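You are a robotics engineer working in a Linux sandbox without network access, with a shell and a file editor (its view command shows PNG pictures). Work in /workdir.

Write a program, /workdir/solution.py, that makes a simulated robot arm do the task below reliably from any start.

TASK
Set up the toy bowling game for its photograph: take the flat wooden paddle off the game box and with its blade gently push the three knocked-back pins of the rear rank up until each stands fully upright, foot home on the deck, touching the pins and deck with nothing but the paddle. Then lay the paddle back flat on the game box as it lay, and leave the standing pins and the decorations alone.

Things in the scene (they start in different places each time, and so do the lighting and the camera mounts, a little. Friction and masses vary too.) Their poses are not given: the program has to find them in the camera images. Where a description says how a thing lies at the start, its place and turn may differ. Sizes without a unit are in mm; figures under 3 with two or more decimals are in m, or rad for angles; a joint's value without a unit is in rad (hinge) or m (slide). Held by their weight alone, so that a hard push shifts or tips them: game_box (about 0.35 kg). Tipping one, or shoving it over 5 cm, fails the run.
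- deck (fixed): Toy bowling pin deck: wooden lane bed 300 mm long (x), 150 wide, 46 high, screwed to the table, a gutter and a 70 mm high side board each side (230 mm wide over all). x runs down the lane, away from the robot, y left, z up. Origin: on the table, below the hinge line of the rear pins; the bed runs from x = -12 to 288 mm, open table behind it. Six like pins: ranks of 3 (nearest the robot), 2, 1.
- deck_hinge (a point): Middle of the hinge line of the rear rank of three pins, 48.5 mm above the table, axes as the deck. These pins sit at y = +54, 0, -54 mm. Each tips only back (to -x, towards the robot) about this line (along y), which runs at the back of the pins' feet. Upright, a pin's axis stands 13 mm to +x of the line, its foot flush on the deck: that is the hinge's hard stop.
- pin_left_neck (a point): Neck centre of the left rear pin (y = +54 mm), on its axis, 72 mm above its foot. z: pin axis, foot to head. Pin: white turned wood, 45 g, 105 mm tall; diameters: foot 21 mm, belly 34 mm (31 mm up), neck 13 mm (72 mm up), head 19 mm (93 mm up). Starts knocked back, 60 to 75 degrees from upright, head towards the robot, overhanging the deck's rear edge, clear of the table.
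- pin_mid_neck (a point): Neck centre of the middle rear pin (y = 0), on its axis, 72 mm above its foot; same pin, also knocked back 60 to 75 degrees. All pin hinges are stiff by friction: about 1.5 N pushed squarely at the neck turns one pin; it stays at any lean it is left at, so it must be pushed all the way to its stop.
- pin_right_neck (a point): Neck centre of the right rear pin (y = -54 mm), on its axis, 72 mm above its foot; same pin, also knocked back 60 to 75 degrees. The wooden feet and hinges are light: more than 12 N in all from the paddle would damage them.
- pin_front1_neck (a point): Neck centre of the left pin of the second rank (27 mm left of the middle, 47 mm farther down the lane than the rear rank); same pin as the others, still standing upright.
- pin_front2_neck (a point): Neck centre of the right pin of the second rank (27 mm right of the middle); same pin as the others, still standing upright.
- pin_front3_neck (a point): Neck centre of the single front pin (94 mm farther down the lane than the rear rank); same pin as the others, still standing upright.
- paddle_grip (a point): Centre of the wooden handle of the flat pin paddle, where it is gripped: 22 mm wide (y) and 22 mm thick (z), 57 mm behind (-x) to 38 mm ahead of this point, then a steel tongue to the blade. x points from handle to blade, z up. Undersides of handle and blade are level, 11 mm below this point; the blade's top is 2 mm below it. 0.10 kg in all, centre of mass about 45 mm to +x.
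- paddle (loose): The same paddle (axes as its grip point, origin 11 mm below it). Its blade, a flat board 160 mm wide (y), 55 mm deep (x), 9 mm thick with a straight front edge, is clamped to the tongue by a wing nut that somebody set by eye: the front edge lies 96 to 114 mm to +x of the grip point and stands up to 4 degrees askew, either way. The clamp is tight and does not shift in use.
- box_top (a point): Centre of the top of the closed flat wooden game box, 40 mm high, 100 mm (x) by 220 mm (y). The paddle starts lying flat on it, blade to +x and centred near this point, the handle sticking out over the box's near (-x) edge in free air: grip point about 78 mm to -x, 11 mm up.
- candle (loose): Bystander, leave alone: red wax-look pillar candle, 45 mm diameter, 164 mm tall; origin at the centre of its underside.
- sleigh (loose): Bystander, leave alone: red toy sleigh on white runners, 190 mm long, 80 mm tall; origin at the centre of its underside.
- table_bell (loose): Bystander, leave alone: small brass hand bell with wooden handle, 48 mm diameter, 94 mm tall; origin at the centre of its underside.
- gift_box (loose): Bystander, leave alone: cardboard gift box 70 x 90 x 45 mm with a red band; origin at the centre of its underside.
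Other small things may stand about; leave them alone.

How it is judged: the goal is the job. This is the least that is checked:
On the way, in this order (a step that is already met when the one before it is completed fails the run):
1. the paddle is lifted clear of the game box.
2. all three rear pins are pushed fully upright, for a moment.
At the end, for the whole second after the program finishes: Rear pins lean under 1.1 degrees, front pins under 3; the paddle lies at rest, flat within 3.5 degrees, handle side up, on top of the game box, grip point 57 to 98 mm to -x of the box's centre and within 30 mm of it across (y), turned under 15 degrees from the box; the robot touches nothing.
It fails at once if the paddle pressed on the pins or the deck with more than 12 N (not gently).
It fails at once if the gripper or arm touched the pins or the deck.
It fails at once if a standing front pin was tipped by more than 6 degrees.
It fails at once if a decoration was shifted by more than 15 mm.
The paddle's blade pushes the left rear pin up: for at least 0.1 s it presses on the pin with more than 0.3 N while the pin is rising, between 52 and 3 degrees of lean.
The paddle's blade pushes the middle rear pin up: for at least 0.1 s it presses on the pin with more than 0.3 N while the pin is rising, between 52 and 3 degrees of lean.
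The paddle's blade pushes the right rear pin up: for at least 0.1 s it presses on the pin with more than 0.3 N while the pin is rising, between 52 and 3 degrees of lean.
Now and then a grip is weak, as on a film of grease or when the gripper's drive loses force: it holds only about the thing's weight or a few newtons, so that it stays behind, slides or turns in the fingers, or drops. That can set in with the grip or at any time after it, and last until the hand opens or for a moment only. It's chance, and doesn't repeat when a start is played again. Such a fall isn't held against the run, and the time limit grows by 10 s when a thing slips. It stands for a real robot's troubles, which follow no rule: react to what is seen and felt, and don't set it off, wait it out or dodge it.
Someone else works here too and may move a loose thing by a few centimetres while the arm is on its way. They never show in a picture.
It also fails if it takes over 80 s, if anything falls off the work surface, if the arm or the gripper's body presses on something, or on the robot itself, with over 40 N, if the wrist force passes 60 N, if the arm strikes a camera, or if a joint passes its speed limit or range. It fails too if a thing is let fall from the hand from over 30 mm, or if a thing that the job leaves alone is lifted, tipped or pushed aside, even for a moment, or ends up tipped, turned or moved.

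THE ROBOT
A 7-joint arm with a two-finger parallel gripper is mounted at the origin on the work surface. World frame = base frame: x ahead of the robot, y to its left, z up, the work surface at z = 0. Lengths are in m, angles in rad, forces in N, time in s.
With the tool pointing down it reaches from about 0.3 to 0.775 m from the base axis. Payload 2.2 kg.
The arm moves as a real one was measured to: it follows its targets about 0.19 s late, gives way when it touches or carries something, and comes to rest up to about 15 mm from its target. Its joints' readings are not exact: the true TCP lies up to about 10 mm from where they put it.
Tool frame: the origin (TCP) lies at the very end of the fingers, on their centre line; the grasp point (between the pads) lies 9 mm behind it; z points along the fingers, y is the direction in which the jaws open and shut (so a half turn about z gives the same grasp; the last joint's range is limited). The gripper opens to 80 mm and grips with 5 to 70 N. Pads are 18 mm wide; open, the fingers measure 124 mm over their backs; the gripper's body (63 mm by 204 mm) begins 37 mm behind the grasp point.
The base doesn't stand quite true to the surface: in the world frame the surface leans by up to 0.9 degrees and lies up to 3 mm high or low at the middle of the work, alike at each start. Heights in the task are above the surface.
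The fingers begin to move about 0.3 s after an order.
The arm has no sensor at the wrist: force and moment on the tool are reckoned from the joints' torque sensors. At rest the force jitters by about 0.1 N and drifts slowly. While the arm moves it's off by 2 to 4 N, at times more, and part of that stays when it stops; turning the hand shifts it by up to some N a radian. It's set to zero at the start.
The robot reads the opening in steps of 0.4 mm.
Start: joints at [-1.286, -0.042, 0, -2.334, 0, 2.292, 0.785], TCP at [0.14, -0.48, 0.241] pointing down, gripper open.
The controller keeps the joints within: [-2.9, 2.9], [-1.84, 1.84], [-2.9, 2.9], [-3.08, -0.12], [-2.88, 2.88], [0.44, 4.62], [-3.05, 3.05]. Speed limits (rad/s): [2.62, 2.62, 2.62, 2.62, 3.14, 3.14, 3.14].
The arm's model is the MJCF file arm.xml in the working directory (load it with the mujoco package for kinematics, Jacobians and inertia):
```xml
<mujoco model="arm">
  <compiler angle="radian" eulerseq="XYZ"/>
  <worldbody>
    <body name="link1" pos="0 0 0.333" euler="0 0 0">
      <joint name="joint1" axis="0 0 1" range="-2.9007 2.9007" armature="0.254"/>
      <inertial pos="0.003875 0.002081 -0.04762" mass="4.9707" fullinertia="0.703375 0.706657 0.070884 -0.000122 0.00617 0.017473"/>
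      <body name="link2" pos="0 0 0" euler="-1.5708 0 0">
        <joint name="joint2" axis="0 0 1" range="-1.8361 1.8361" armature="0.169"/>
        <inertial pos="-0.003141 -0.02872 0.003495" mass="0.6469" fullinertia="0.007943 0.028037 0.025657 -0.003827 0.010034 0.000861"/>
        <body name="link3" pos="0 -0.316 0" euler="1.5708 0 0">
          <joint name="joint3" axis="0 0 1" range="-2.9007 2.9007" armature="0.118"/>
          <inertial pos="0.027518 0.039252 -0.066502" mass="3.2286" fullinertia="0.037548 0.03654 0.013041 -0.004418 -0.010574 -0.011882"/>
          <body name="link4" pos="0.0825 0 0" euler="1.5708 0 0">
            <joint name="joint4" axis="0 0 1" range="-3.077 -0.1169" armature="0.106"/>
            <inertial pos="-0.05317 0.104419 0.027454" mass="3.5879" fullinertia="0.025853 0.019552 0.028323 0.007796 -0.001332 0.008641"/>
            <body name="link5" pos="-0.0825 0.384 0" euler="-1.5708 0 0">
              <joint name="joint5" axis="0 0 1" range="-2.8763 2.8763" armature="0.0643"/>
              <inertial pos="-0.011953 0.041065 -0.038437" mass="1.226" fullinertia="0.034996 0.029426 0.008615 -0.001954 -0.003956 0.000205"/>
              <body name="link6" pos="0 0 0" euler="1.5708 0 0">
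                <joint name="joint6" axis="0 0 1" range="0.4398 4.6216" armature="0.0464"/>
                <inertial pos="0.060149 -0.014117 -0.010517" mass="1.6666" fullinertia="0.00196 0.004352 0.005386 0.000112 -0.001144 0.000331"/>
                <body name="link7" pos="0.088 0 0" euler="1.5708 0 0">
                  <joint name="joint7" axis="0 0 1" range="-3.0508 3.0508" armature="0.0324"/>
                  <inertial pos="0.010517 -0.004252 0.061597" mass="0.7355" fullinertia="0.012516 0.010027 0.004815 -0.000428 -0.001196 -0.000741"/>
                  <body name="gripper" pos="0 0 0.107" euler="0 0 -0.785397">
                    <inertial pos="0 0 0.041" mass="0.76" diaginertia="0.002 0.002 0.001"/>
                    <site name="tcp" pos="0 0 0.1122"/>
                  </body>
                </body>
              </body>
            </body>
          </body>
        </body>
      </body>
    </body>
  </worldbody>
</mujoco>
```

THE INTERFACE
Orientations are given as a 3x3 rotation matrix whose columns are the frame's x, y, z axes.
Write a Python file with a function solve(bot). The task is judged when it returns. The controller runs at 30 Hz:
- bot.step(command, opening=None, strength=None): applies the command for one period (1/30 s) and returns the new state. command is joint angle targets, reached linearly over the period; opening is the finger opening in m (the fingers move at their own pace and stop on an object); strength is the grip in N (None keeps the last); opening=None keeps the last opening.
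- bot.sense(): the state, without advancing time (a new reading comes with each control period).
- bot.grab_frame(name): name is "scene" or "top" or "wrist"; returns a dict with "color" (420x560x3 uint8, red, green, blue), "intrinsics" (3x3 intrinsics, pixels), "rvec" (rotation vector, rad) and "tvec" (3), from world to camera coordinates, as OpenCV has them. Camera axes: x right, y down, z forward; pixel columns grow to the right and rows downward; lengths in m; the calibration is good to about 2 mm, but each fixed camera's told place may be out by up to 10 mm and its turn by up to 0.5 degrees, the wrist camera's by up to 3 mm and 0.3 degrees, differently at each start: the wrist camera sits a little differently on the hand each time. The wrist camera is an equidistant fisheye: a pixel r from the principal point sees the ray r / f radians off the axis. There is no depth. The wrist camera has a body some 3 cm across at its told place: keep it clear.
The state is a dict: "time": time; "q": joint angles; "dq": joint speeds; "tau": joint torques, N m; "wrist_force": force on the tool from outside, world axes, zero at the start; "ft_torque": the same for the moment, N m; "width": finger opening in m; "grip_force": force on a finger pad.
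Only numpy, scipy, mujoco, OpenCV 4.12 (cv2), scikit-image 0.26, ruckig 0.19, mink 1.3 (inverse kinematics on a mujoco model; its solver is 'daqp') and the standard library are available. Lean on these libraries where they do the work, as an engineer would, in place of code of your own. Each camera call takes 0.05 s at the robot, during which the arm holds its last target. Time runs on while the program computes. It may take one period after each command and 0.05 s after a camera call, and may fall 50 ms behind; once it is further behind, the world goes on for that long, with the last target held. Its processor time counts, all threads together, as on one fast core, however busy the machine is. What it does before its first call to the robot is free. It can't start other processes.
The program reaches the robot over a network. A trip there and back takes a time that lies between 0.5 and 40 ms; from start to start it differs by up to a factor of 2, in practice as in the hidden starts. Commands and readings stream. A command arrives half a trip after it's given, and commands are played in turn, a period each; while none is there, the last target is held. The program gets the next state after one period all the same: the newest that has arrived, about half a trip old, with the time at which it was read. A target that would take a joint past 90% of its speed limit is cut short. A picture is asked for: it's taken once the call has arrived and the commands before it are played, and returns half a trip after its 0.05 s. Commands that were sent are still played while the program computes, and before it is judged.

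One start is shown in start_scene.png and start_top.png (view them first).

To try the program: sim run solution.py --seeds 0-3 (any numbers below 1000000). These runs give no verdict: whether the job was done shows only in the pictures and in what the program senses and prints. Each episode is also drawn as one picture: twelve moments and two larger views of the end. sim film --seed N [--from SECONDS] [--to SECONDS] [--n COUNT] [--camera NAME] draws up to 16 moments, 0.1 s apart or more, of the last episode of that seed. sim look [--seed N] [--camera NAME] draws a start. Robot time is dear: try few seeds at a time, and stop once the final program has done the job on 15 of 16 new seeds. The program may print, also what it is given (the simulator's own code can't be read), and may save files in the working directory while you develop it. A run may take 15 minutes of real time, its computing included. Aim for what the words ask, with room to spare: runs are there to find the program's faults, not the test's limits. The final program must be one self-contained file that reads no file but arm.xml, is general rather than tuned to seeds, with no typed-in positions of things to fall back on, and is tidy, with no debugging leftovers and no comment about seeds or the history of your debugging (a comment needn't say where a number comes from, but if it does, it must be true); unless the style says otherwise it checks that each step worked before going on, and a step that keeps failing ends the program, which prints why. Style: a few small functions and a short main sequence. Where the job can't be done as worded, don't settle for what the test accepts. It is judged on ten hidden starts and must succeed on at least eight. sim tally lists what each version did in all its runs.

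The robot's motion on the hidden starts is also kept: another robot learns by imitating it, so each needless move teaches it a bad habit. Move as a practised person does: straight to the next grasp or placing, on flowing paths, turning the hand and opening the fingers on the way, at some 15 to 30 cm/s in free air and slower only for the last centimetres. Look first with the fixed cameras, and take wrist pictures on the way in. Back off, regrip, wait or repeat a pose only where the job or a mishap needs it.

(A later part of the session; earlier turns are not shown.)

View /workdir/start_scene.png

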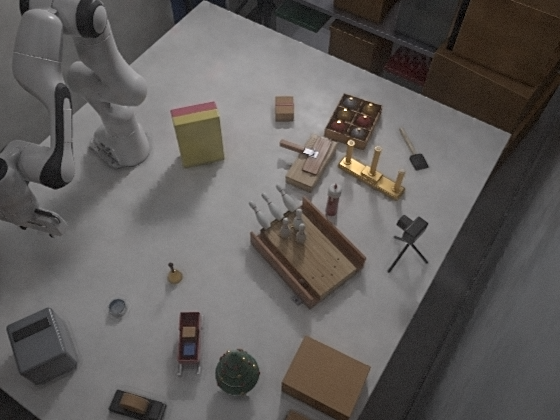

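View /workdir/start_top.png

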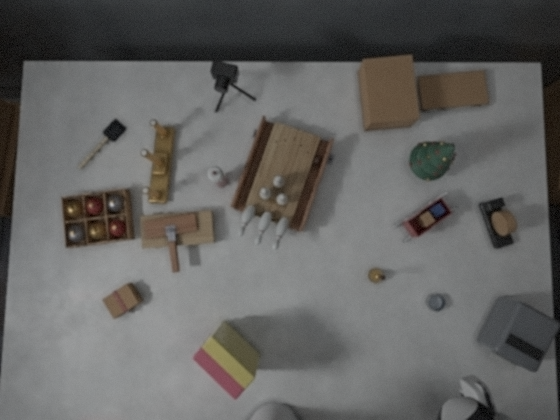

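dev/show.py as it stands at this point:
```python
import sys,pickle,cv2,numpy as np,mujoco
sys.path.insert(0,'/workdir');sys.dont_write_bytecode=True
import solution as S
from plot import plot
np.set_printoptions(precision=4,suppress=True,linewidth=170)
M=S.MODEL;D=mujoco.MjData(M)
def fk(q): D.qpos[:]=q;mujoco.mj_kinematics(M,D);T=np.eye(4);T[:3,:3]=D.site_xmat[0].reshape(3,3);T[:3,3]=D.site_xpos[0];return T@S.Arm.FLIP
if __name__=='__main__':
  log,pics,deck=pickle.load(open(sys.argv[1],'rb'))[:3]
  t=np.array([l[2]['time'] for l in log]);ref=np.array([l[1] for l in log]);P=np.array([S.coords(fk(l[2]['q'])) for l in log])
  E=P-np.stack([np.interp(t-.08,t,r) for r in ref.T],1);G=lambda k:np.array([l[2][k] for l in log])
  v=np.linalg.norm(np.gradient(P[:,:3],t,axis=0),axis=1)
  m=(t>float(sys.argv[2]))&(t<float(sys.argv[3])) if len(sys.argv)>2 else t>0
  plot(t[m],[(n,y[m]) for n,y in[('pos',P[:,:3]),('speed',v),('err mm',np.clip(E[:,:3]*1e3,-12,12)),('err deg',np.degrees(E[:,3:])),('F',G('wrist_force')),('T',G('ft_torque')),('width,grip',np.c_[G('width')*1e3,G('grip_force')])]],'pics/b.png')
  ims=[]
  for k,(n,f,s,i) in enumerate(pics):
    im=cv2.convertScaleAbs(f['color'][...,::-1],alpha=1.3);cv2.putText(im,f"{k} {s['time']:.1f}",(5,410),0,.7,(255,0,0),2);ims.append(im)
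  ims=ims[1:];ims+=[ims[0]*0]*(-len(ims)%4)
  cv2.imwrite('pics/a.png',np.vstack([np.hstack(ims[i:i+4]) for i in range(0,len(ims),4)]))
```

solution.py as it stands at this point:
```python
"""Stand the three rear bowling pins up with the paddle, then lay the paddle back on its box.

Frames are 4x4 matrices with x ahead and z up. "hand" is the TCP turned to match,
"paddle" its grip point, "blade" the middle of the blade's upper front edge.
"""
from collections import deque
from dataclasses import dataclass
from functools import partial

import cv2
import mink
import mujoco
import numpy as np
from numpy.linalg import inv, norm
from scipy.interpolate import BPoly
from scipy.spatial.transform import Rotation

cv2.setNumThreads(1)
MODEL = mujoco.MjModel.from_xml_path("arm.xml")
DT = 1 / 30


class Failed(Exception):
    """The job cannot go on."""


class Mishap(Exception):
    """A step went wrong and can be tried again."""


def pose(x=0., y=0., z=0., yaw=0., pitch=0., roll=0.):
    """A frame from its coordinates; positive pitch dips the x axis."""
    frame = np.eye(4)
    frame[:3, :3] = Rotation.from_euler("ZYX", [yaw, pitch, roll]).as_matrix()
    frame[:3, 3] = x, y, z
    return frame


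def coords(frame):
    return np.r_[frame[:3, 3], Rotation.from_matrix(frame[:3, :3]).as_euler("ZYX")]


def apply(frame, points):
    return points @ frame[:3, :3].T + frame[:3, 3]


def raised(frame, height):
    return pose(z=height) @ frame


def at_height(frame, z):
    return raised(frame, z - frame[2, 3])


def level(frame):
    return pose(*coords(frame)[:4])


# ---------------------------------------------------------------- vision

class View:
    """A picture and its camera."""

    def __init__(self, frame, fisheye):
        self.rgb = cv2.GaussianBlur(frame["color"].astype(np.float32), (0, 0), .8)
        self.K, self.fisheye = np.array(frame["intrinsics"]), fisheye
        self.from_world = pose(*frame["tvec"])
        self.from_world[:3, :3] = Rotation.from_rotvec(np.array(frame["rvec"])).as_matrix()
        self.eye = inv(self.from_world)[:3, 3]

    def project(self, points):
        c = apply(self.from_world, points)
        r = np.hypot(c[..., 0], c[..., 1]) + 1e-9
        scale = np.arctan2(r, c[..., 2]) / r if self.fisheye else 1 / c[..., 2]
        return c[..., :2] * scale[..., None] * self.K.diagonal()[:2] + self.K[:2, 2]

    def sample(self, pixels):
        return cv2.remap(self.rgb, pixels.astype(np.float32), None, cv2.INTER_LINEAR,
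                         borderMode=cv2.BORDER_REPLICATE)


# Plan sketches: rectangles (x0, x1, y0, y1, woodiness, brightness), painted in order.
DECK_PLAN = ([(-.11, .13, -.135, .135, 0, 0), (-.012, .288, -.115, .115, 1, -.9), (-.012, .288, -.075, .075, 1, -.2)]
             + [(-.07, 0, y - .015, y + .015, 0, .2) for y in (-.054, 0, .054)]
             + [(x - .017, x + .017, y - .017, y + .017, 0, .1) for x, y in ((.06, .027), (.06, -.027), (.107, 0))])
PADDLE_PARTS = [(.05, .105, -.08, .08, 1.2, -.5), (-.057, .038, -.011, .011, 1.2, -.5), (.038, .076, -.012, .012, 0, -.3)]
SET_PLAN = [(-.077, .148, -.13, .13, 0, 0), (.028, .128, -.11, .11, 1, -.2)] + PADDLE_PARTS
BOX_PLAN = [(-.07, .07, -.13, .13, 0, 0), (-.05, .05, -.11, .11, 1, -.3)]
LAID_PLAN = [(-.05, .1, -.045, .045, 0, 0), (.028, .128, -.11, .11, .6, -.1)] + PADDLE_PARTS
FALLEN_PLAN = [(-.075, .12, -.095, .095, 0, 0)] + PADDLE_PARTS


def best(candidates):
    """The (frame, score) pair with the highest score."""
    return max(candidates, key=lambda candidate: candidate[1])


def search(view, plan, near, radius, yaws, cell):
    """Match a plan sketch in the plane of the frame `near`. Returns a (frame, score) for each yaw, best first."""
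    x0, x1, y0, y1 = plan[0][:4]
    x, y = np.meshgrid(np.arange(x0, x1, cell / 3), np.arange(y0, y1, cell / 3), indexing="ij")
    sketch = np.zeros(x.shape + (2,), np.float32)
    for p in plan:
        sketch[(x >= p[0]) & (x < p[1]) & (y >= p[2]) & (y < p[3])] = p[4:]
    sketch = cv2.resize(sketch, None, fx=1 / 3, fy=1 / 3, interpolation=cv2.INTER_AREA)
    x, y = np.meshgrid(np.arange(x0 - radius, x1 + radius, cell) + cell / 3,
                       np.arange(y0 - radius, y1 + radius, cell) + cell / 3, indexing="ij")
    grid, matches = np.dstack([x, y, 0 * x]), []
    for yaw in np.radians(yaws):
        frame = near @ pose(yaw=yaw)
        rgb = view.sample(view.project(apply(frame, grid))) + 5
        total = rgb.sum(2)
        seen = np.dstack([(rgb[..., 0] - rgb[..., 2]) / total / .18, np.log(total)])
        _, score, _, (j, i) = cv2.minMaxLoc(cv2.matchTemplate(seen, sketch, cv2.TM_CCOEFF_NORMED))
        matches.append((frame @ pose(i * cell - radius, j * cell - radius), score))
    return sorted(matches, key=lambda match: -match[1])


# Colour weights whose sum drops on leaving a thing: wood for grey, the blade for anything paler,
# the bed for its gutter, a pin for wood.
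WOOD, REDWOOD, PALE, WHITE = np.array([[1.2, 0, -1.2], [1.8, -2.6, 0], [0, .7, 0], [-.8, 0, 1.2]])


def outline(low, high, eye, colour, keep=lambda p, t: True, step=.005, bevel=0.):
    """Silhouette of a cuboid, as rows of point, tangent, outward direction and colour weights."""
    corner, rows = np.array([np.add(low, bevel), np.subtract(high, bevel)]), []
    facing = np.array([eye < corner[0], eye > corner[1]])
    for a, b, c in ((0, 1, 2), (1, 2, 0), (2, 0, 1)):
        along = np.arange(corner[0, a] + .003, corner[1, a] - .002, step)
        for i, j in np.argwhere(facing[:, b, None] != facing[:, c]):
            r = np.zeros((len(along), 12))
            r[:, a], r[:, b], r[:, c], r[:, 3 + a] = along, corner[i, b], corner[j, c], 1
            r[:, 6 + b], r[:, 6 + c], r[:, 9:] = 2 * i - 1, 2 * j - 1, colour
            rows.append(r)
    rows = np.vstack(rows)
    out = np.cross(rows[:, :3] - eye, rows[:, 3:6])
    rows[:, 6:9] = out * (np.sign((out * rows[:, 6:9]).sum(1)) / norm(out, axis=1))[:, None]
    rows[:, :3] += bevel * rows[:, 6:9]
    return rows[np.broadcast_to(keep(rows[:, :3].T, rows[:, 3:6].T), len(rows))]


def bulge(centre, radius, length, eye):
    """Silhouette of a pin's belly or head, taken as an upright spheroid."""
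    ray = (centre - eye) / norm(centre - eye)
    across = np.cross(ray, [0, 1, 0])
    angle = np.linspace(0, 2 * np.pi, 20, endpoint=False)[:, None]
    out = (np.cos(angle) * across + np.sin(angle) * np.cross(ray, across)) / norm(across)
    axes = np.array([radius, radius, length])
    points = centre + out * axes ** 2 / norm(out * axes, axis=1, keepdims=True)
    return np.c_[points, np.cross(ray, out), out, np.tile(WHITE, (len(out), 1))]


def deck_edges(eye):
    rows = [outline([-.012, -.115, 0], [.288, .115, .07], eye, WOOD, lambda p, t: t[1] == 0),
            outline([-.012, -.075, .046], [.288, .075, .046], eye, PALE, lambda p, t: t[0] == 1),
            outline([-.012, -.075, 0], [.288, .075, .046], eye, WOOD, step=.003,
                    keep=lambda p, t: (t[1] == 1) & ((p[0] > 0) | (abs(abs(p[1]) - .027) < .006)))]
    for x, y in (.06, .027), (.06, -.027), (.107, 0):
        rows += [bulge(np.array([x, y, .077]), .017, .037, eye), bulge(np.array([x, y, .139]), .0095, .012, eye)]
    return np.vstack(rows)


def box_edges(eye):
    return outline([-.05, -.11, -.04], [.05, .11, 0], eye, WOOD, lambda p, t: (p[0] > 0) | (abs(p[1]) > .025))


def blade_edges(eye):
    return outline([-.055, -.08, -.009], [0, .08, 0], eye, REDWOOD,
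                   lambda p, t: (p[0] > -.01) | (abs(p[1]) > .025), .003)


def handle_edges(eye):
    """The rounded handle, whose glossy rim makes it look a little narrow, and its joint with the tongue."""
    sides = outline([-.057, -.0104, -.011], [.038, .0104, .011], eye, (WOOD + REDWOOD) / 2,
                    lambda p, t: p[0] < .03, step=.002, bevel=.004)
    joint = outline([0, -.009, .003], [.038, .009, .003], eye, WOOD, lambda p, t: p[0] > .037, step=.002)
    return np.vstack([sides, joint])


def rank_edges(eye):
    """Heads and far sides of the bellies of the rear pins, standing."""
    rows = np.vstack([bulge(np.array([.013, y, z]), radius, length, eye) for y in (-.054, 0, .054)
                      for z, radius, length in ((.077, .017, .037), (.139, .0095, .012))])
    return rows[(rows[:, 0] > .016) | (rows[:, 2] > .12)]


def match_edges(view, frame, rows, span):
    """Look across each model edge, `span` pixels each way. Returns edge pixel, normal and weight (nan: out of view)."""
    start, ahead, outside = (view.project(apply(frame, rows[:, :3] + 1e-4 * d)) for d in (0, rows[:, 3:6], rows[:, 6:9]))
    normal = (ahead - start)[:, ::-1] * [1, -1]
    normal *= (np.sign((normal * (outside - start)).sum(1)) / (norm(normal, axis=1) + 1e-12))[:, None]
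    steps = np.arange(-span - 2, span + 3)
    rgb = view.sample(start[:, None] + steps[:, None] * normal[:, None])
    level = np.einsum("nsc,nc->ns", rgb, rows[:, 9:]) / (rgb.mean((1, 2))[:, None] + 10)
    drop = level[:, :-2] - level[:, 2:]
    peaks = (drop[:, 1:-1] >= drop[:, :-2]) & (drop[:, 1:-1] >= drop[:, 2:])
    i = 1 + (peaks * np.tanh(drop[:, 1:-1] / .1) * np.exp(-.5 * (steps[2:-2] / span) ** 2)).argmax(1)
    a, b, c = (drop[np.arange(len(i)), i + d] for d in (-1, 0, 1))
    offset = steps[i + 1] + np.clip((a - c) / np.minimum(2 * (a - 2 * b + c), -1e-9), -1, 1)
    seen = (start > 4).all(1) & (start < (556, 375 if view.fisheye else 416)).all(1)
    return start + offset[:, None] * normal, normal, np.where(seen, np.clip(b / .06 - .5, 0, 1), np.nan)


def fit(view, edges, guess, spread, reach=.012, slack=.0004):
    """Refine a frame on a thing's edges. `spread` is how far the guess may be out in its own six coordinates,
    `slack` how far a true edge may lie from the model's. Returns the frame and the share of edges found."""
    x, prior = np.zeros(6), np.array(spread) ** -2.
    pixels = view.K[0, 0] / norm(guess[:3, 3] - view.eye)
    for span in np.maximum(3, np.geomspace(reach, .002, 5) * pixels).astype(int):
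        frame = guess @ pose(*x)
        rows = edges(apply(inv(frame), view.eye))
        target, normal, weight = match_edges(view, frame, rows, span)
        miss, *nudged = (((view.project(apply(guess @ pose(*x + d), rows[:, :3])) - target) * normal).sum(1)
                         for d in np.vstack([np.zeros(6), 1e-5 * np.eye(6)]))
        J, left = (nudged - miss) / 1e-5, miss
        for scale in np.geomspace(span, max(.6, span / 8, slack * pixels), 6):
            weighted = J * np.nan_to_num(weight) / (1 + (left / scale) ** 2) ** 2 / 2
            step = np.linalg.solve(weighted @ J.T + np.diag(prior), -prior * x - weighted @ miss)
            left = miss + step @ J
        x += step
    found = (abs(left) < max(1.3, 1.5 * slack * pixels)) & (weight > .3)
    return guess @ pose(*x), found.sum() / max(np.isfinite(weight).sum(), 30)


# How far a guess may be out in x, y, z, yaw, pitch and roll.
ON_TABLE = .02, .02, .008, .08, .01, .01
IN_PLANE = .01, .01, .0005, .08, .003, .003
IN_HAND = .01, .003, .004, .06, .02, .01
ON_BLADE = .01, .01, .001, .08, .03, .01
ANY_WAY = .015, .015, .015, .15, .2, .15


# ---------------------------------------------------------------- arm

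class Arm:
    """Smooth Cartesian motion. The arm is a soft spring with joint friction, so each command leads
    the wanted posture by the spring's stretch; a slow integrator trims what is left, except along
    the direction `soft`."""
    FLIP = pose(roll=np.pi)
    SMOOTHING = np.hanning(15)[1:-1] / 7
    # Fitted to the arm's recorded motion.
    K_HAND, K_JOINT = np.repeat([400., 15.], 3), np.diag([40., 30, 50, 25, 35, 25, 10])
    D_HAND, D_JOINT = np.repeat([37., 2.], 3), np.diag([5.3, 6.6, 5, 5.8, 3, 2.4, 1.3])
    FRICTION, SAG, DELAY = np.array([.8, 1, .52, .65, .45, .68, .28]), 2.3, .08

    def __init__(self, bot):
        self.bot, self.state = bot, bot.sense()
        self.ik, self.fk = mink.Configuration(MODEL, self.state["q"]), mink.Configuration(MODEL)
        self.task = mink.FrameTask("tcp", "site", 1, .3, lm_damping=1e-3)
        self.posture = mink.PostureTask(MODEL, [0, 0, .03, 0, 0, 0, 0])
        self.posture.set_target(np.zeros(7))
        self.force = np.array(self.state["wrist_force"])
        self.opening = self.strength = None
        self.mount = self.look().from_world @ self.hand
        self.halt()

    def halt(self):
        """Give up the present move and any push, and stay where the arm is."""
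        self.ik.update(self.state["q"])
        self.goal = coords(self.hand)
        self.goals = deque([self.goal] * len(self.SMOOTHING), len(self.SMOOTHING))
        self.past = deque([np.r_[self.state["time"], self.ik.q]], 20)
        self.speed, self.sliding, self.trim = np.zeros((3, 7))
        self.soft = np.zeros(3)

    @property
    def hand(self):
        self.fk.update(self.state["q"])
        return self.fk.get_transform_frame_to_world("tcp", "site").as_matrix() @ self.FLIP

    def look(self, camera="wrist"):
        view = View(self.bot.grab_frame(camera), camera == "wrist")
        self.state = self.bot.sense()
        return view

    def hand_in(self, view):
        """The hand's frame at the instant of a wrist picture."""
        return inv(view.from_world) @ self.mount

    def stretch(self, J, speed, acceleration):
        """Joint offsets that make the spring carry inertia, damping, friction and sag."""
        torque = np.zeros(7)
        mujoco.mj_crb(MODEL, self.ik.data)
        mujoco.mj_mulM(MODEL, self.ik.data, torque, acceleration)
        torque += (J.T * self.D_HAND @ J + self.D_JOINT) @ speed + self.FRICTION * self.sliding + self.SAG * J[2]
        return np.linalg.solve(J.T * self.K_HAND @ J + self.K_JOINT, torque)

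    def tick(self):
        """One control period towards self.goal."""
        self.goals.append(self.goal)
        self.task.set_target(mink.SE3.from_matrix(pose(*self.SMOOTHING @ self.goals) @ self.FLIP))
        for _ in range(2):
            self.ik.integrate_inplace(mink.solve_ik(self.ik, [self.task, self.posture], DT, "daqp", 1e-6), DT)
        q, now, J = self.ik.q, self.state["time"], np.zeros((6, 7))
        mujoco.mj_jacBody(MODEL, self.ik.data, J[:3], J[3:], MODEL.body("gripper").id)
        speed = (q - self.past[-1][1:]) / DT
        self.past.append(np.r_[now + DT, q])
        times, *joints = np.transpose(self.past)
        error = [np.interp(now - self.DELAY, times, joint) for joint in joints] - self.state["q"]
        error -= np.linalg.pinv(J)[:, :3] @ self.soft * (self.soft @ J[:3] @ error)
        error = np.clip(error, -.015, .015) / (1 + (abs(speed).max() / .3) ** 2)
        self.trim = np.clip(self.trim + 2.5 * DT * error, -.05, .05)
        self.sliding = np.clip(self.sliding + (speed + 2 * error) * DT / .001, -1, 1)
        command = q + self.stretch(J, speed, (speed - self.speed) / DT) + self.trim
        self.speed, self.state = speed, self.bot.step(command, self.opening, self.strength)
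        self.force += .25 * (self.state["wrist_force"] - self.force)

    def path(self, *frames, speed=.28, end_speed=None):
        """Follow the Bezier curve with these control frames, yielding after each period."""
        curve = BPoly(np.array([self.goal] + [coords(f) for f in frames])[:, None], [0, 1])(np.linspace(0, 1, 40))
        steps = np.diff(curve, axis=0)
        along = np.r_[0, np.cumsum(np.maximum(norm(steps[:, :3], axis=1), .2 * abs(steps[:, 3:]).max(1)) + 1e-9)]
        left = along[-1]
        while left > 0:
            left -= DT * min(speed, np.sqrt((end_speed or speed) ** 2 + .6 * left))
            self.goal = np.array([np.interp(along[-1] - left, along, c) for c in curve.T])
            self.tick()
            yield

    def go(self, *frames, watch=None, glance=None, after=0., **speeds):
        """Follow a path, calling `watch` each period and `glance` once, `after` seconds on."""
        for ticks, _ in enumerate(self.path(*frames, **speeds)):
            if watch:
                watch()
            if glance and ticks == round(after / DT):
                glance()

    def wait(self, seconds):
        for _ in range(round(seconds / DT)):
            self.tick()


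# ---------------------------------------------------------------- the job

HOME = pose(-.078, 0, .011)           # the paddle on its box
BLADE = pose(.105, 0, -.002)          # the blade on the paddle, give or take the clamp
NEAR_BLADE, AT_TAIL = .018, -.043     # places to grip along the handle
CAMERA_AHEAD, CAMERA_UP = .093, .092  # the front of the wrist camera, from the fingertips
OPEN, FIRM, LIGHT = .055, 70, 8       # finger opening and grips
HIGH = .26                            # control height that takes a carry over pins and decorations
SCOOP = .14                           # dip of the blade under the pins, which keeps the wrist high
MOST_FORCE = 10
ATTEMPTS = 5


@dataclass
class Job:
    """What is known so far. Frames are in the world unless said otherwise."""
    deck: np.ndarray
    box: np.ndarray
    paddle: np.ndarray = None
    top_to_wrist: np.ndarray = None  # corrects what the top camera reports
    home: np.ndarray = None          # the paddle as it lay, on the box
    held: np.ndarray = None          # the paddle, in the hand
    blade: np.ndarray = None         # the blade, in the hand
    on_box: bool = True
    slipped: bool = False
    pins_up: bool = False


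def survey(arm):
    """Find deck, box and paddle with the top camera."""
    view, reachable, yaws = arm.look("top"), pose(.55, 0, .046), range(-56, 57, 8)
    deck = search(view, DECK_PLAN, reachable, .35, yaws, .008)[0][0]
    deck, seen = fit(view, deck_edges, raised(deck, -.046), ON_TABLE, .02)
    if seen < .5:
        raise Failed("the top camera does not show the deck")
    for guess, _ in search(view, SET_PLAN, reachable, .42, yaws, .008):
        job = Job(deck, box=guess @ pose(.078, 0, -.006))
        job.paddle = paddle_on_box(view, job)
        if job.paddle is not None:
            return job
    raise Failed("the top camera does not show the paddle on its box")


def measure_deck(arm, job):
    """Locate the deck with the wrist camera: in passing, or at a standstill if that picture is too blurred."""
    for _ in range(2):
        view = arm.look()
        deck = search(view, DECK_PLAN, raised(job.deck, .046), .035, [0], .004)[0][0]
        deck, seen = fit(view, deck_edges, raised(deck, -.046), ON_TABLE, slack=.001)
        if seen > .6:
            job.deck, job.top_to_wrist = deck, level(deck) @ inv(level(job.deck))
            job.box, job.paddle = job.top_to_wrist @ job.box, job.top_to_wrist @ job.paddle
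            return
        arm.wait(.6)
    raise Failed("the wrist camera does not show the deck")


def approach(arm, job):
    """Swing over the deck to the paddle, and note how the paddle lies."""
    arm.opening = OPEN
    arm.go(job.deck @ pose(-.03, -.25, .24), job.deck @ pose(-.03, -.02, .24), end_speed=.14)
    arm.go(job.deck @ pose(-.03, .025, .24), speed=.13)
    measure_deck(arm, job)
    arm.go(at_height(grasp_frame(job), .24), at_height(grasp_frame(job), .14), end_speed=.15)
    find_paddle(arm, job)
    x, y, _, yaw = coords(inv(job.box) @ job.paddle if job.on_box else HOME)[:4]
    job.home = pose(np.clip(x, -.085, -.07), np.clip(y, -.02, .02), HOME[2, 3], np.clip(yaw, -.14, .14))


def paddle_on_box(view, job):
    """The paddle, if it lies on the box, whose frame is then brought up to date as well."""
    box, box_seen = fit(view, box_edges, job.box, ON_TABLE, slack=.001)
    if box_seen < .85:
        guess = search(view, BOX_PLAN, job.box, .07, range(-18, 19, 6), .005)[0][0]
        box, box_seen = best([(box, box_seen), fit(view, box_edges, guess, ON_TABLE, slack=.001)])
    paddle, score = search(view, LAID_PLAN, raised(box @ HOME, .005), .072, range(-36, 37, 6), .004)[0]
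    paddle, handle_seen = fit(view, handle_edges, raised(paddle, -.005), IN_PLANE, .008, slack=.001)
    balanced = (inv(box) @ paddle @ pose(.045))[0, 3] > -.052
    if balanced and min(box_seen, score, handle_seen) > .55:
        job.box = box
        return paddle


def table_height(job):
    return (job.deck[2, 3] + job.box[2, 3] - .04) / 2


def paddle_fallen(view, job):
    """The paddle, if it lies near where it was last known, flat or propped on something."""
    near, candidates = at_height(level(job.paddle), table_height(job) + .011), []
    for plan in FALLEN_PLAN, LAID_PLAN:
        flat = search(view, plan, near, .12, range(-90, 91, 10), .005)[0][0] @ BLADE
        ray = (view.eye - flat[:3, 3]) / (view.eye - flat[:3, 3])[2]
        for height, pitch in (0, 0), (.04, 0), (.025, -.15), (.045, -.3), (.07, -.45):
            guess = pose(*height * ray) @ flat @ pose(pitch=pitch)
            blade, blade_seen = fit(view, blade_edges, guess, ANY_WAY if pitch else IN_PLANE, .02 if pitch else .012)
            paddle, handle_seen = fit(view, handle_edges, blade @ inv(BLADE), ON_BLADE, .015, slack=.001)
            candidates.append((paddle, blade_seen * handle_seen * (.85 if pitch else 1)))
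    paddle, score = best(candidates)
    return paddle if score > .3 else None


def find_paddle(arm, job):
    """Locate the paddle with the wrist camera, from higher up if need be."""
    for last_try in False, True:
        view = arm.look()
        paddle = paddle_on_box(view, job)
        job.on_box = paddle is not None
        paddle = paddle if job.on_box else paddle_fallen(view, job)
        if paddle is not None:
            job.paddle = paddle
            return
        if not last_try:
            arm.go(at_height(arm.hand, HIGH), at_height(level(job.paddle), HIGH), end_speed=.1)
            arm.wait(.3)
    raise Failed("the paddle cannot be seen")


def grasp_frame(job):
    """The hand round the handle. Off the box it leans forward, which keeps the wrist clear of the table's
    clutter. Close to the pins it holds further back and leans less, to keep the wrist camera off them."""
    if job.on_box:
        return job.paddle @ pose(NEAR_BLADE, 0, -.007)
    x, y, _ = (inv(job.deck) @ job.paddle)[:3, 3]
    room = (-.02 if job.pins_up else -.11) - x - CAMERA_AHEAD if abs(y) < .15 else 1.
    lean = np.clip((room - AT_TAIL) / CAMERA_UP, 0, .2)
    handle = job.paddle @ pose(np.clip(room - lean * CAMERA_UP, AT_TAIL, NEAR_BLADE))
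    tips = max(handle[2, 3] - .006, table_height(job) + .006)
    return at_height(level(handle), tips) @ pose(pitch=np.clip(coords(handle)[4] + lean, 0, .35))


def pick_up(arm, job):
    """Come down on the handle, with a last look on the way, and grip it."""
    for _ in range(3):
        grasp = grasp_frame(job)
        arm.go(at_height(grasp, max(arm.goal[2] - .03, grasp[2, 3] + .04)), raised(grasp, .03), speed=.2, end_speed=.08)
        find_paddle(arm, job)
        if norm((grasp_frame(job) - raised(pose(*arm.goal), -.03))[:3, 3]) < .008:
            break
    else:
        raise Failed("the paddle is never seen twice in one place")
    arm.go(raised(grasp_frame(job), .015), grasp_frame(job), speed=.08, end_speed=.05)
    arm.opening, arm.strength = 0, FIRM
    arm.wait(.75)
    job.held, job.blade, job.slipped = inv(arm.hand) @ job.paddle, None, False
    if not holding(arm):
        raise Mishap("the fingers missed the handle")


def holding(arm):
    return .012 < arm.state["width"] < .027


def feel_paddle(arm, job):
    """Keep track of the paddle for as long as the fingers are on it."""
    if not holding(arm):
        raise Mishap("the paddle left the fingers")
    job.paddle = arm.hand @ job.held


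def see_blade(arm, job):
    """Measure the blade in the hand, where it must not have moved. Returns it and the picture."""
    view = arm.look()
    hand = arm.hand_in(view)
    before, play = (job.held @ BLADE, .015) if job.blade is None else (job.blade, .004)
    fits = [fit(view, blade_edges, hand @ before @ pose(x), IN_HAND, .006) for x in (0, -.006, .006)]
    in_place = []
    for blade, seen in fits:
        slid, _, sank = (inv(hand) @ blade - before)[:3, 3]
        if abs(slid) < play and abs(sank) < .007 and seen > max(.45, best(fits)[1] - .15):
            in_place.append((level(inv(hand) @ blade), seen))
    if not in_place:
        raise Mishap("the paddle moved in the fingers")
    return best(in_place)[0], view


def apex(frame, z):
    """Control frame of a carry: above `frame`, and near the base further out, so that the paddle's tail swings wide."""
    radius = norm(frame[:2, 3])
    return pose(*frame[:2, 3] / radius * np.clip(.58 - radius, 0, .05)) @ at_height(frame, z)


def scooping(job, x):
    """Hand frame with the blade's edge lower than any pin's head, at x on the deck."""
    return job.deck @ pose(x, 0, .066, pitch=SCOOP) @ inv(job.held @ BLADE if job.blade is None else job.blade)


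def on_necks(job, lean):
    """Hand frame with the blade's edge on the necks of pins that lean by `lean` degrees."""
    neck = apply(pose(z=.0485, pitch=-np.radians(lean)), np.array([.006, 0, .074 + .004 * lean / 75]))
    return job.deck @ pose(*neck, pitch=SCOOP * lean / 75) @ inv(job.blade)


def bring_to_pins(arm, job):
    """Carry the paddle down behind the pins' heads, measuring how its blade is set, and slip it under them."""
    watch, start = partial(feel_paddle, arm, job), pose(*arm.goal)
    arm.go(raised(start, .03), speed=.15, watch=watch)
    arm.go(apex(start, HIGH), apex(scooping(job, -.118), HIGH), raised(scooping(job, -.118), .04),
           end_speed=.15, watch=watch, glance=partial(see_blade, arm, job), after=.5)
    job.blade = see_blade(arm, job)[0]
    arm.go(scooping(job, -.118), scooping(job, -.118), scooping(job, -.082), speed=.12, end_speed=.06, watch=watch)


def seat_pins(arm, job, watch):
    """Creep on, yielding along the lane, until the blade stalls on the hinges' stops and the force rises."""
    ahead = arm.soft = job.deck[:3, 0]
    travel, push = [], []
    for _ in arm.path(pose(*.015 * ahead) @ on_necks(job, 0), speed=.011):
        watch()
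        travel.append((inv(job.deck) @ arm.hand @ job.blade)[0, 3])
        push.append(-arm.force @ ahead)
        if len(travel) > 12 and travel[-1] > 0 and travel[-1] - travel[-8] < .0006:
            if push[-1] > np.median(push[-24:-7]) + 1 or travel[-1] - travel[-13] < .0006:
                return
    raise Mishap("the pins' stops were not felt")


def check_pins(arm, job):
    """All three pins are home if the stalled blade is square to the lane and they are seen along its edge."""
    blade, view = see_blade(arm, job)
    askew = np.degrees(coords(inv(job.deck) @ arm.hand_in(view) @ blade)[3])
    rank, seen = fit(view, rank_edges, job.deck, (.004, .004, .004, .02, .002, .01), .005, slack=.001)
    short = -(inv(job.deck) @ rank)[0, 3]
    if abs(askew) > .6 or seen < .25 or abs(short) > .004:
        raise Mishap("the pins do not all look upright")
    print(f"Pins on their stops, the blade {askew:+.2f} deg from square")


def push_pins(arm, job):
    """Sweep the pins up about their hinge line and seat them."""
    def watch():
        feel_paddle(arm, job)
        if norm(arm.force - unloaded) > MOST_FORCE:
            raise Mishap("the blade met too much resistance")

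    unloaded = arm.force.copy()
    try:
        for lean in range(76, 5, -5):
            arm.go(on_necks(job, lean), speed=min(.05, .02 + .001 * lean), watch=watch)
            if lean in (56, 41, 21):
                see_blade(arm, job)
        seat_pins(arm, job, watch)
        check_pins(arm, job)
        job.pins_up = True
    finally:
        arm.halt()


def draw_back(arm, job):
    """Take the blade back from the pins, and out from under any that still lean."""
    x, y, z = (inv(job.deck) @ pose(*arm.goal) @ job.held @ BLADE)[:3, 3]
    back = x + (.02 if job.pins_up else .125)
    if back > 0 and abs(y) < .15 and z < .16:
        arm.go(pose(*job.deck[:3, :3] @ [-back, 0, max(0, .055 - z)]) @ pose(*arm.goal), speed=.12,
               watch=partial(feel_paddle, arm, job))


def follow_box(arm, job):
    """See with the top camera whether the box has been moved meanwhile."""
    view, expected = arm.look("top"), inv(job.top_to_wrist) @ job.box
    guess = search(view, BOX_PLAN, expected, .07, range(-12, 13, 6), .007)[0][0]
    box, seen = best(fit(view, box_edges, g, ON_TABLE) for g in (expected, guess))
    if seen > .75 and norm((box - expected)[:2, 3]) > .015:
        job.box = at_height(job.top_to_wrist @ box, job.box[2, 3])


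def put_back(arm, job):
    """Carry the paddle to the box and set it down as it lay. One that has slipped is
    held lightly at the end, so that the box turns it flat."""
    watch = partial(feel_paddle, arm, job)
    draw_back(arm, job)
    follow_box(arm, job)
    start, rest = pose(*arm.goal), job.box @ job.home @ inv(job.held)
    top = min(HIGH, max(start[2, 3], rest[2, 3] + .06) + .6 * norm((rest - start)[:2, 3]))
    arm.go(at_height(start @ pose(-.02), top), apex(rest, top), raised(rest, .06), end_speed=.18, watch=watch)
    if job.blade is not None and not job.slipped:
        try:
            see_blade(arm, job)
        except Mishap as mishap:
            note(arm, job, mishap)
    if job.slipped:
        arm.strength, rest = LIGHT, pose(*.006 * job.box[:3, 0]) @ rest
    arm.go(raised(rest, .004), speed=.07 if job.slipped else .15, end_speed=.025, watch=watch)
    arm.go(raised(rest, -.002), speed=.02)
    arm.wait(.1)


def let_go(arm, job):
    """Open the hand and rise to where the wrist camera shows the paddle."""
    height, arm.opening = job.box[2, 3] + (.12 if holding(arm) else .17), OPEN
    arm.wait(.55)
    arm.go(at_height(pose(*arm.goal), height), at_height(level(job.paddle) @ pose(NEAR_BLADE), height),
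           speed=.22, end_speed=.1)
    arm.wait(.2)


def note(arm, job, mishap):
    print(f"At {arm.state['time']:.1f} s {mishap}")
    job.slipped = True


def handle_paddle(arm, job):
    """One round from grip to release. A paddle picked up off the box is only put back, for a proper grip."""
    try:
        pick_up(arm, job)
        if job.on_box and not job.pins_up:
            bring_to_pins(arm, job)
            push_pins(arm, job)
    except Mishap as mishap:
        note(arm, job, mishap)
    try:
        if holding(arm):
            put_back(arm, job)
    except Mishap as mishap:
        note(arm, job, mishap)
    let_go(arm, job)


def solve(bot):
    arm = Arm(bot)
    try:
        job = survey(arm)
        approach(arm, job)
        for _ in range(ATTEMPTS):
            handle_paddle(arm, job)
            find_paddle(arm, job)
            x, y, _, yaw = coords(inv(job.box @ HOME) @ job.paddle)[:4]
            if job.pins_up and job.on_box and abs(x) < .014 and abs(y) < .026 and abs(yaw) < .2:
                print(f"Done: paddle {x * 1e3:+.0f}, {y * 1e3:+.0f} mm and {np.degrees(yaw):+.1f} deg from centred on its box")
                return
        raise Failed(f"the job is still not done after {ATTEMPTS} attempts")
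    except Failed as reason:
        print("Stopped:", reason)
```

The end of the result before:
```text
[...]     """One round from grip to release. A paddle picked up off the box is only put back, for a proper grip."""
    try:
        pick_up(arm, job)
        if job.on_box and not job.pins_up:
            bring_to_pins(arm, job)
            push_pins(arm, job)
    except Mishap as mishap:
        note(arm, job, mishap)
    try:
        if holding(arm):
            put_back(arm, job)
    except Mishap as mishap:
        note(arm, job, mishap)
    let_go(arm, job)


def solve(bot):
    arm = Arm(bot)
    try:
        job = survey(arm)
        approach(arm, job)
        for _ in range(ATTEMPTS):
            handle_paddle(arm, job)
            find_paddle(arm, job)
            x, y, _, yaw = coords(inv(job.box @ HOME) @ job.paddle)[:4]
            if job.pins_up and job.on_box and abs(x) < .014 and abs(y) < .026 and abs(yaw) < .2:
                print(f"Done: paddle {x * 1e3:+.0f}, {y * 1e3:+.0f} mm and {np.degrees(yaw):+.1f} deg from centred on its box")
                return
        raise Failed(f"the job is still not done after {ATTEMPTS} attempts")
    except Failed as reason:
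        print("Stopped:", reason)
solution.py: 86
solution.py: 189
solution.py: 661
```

```bash
cd /workdir; python - <<'E'
s=open('solution.py').read()
def rep(a,b,n=1):
    global s
    assert s.count(a)==n,(a,s.count(a))
    s=s.replace(a,b)
rep("len(travel) > 12 and travel[-1] > 0 and travel","len(travel) > 12 and travel")
rep('''until the blade stalls on the hinges' stops and the force rises."""''','''until the blade stalls: briefly with a rise in force, or for longer."""''')
rep("    # Fitted to the arm's recorded motion.\n","    # Stiffness and damping at the flange and in the joints; joint friction, unsupported weight and dead time.\n")
rep("    level = np.einsum","    shade = np.einsum");rep("level[:, :-2] - level[:, 2:]","shade[:, :-2] - shade[:, 2:]")
rep('''    start, ahead, outside = (view.project(apply(frame, rows[:, :3] + 1e-4 * d)) for d in (0, rows[:, 3:6], rows[:, 6:9]))''','''    start, ahead, outside = (view.project(apply(frame, rows[:, :3] + 1e-4 * direction))
                             for direction in (0, rows[:, 3:6], rows[:, 6:9]))''')
rep('''PADDLE_PARTS = [(.05, .105, -.08, .08, 1.2, -.5), (-.057, .038, -.011, .011, 1.2, -.5), (.038, .076, -.012, .012, 0, -.3)]''','''PADDLE_PARTS = [(.05, .105, -.08, .08, 1.2, -.5), (-.057, .038, -.011, .011, 1.2, -.5),
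                (.038, .076, -.012, .012, 0, -.3)]''')
rep("for x, y in ((.06, .027), (.06, -.027), (.107, 0))])","for x, y in FRONT_PINS])")
rep("for x, y in (.06, .027), (.06, -.027), (.107, 0):","for x, y in FRONT_PINS:")
rep("for y in (-.054, 0, .054)","for y in REAR_PINS",2)
rep("# Plan sketches","REAR_PINS = -.054, 0, .054                         # y on the deck\nFRONT_PINS = (.06, .027), (.06, -.027), (.107, 0)  # x and y\n\n# Plan sketches")
rep('''print(f"Done: paddle {x * 1e3:+.0f}, {y * 1e3:+.0f} mm and {np.degrees(yaw):+.1f} deg from centred on its box")''','''print(f"Done: paddle {x * 1e3:+.0f}, {y * 1e3:+.0f} mm and {np.degrees(yaw):+.1f} deg off centre")''')
rep("MOST_FORCE = 10\n","MOST_FORCE = 10                       # at which a push is broken off\n")
open('solution.py','w').write(s)
E
awk 'length>120' solution.py; python -B -c "import solution"; sim run solution.py --seeds 100-103
```

```text
seed 100: ran (17.82 s, 0.3 s of it while the program computed)
  peaks (forces smoothed over 0.04 s; joint_speed as a share of its limit): {'wrist_N': 6.25, 'joint_speed': 0.27}
  printed:
    Pins on their stops, the blade +0.04 deg from square
    Done: paddle +2, -7 mm and -1.8 deg off centre
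seed 101: ran (17.6 s, 0.43 s of it while the program computed)
  peaks (forces smoothed over 0.04 s; joint_speed as a share of its limit): {'wrist_N': 6.75, 'joint_speed': 0.3}
  printed:
    Pins on their stops, the blade +0.03 deg from square
    Done: paddle +4, -7 mm and +1.8 deg off centre
seed 102: ran (17.47 s, 0.42 s of it while the program computed)
  peaks (forces smoothed over 0.04 s; joint_speed as a share of its limit): {'wrist_N': 5.83, 'joint_speed': 0.32}
  printed:
    Pins on their stops, the blade +0.09 deg from square
    Done: paddle +4, -6 mm and -1.7 deg off centre
seed 103: ran (18.25 s, 0.27 s of it while the program computed)
  peaks (forces smoothed over 0.04 s; joint_speed as a share of its limit): {'wrist_N': 6.06, 'joint_speed': 0.25}
  printed:
    Pins on their stops, the blade +0.19 deg from square
    Done: paddle +2, -3 mm and +2.4 deg off centre
seed 100 drawn, picture: /workdir/pics/film_32_100.png
seed 101 drawn, picture: /workdir/pics/film_32_101.png
seed 102 drawn, picture: /workdir/pics/film_32_102.png
seed 103 drawn, picture: /workdir/pics/film_32_103.png
4 run
```

View /workdir/pics/film_32_100.png

```bash
cd /workdir; sim run solution.py --seeds 104-109
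```

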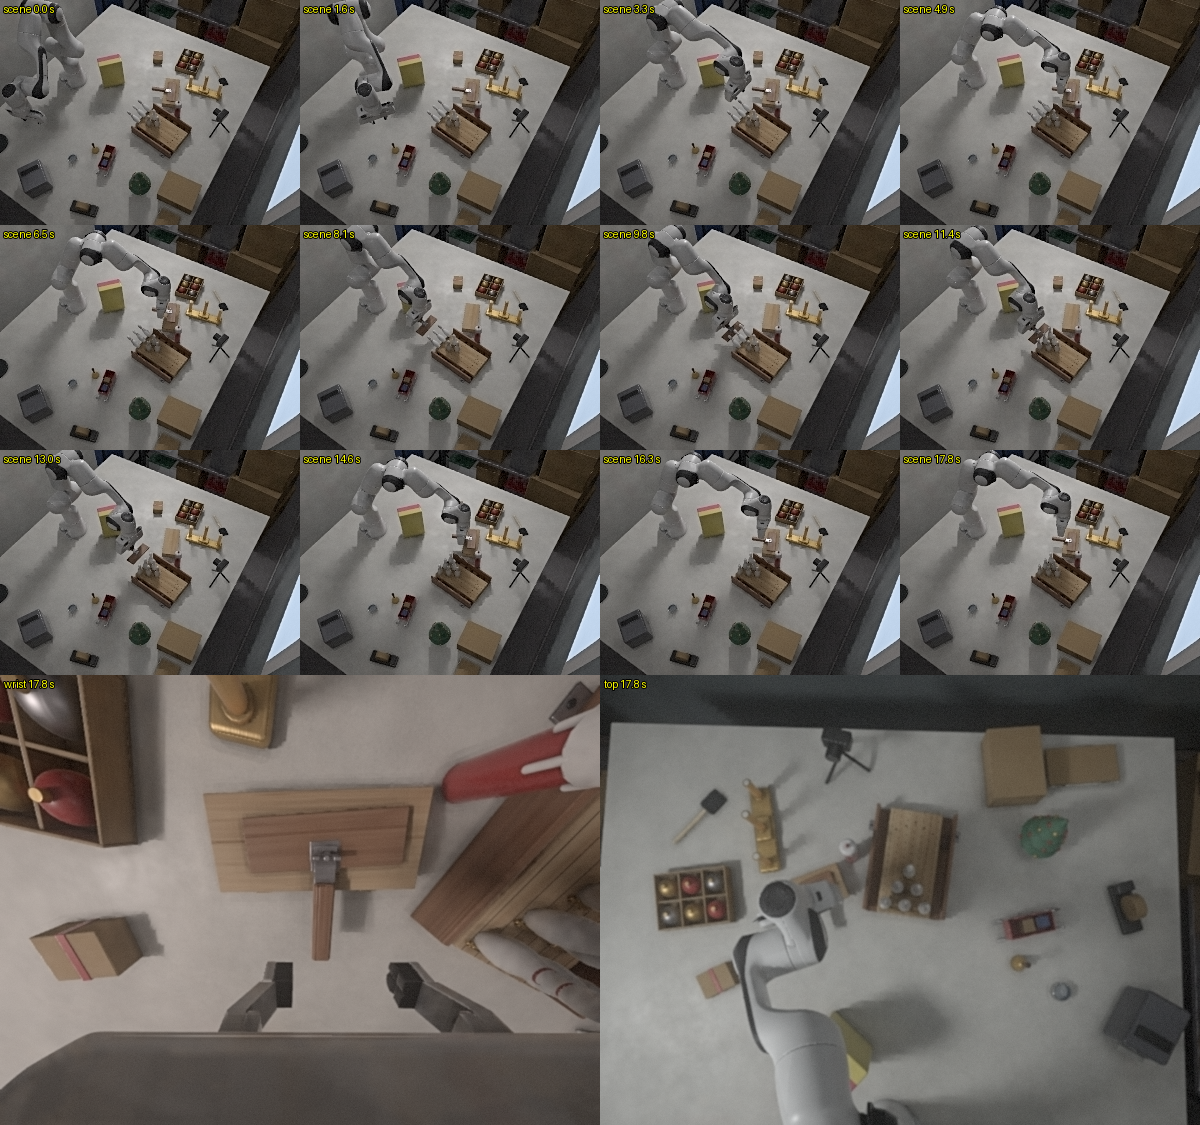

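```text
seed 104: ran (18.59 s, 0.39 s of it while the program computed)
  peaks (forces smoothed over 0.04 s; joint_speed as a share of its limit): {'wrist_N': 6.19, 'joint_speed': 0.25}
  printed:
    Pins on their stops, the blade +0.01 deg from square
    Done: paddle +1, +8 mm and +0.2 deg off centre
seed 105: ran (17.47 s, 0.28 s of it while the program computed)
  peaks (forces smoothed over 0.04 s; joint_speed as a share of its limit): {'wrist_N': 6.15, 'joint_speed': 0.4}
  printed:
    Pins on their stops, the blade +0.20 deg from square
    Done: paddle +1, -8 mm and +3.6 deg off centre
seed 106: ran (19.52 s, 0.43 s of it while the program computed)
  peaks (forces smoothed over 0.04 s; joint_speed as a share of its limit): {'wrist_N': 6.79, 'joint_speed': 0.31}
  printed:
    Pins on their stops, the blade +0.27 deg from square
    Done: paddle -2, -11 mm and -3.9 deg off centre
seed 107: ran (18.21 s, 0.45 s of it while the program computed)
  peaks (forces smoothed over 0.04 s; joint_speed as a share of its limit): {'wrist_N': 6.03, 'joint_speed': 0.23}
  printed:
    Pins on their stops, the blade +0.20 deg from square
    Done: paddle -3, +7 mm and -2.0 deg off centre
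seed 108: ran (21.87 s, 0.52 s of it while the program computed)
  peaks (forces smoothed over 0.04 s; joint_speed as a share of its limit): {'wrist_N': 6.16, 'joint_speed': 0.28}
  printed:
    At 6.8 s the paddle left the fingers
    Pins on their stops, the blade +0.19 deg from square
    Done: paddle -1, +4 mm and +0.4 deg off centre
seed 109: ran (18.73 s, 0.47 s of it while the program computed)
  peaks (forces smoothed over 0.04 s; joint_speed as a share of its limit): {'wrist_N': 6.24, 'joint_speed': 0.26}
  printed:
    Pins on their stops, the blade +0.13 deg from square
    Done: paddle +1, +9 mm and +1.4 deg off centre
seed 104 drawn, picture: /workdir/pics/film_38_104.png
seed 105 drawn, picture: /workdir/pics/film_38_105.png
seed 106 drawn, picture: /workdir/pics/film_38_106.png
seed 107 drawn, picture: /workdir/pics/film_38_107.png
seed 108 drawn, picture: /workdir/pics/film_38_108.png
seed 109 drawn, picture: /workdir/pics/film_38_109.png
6 run
```

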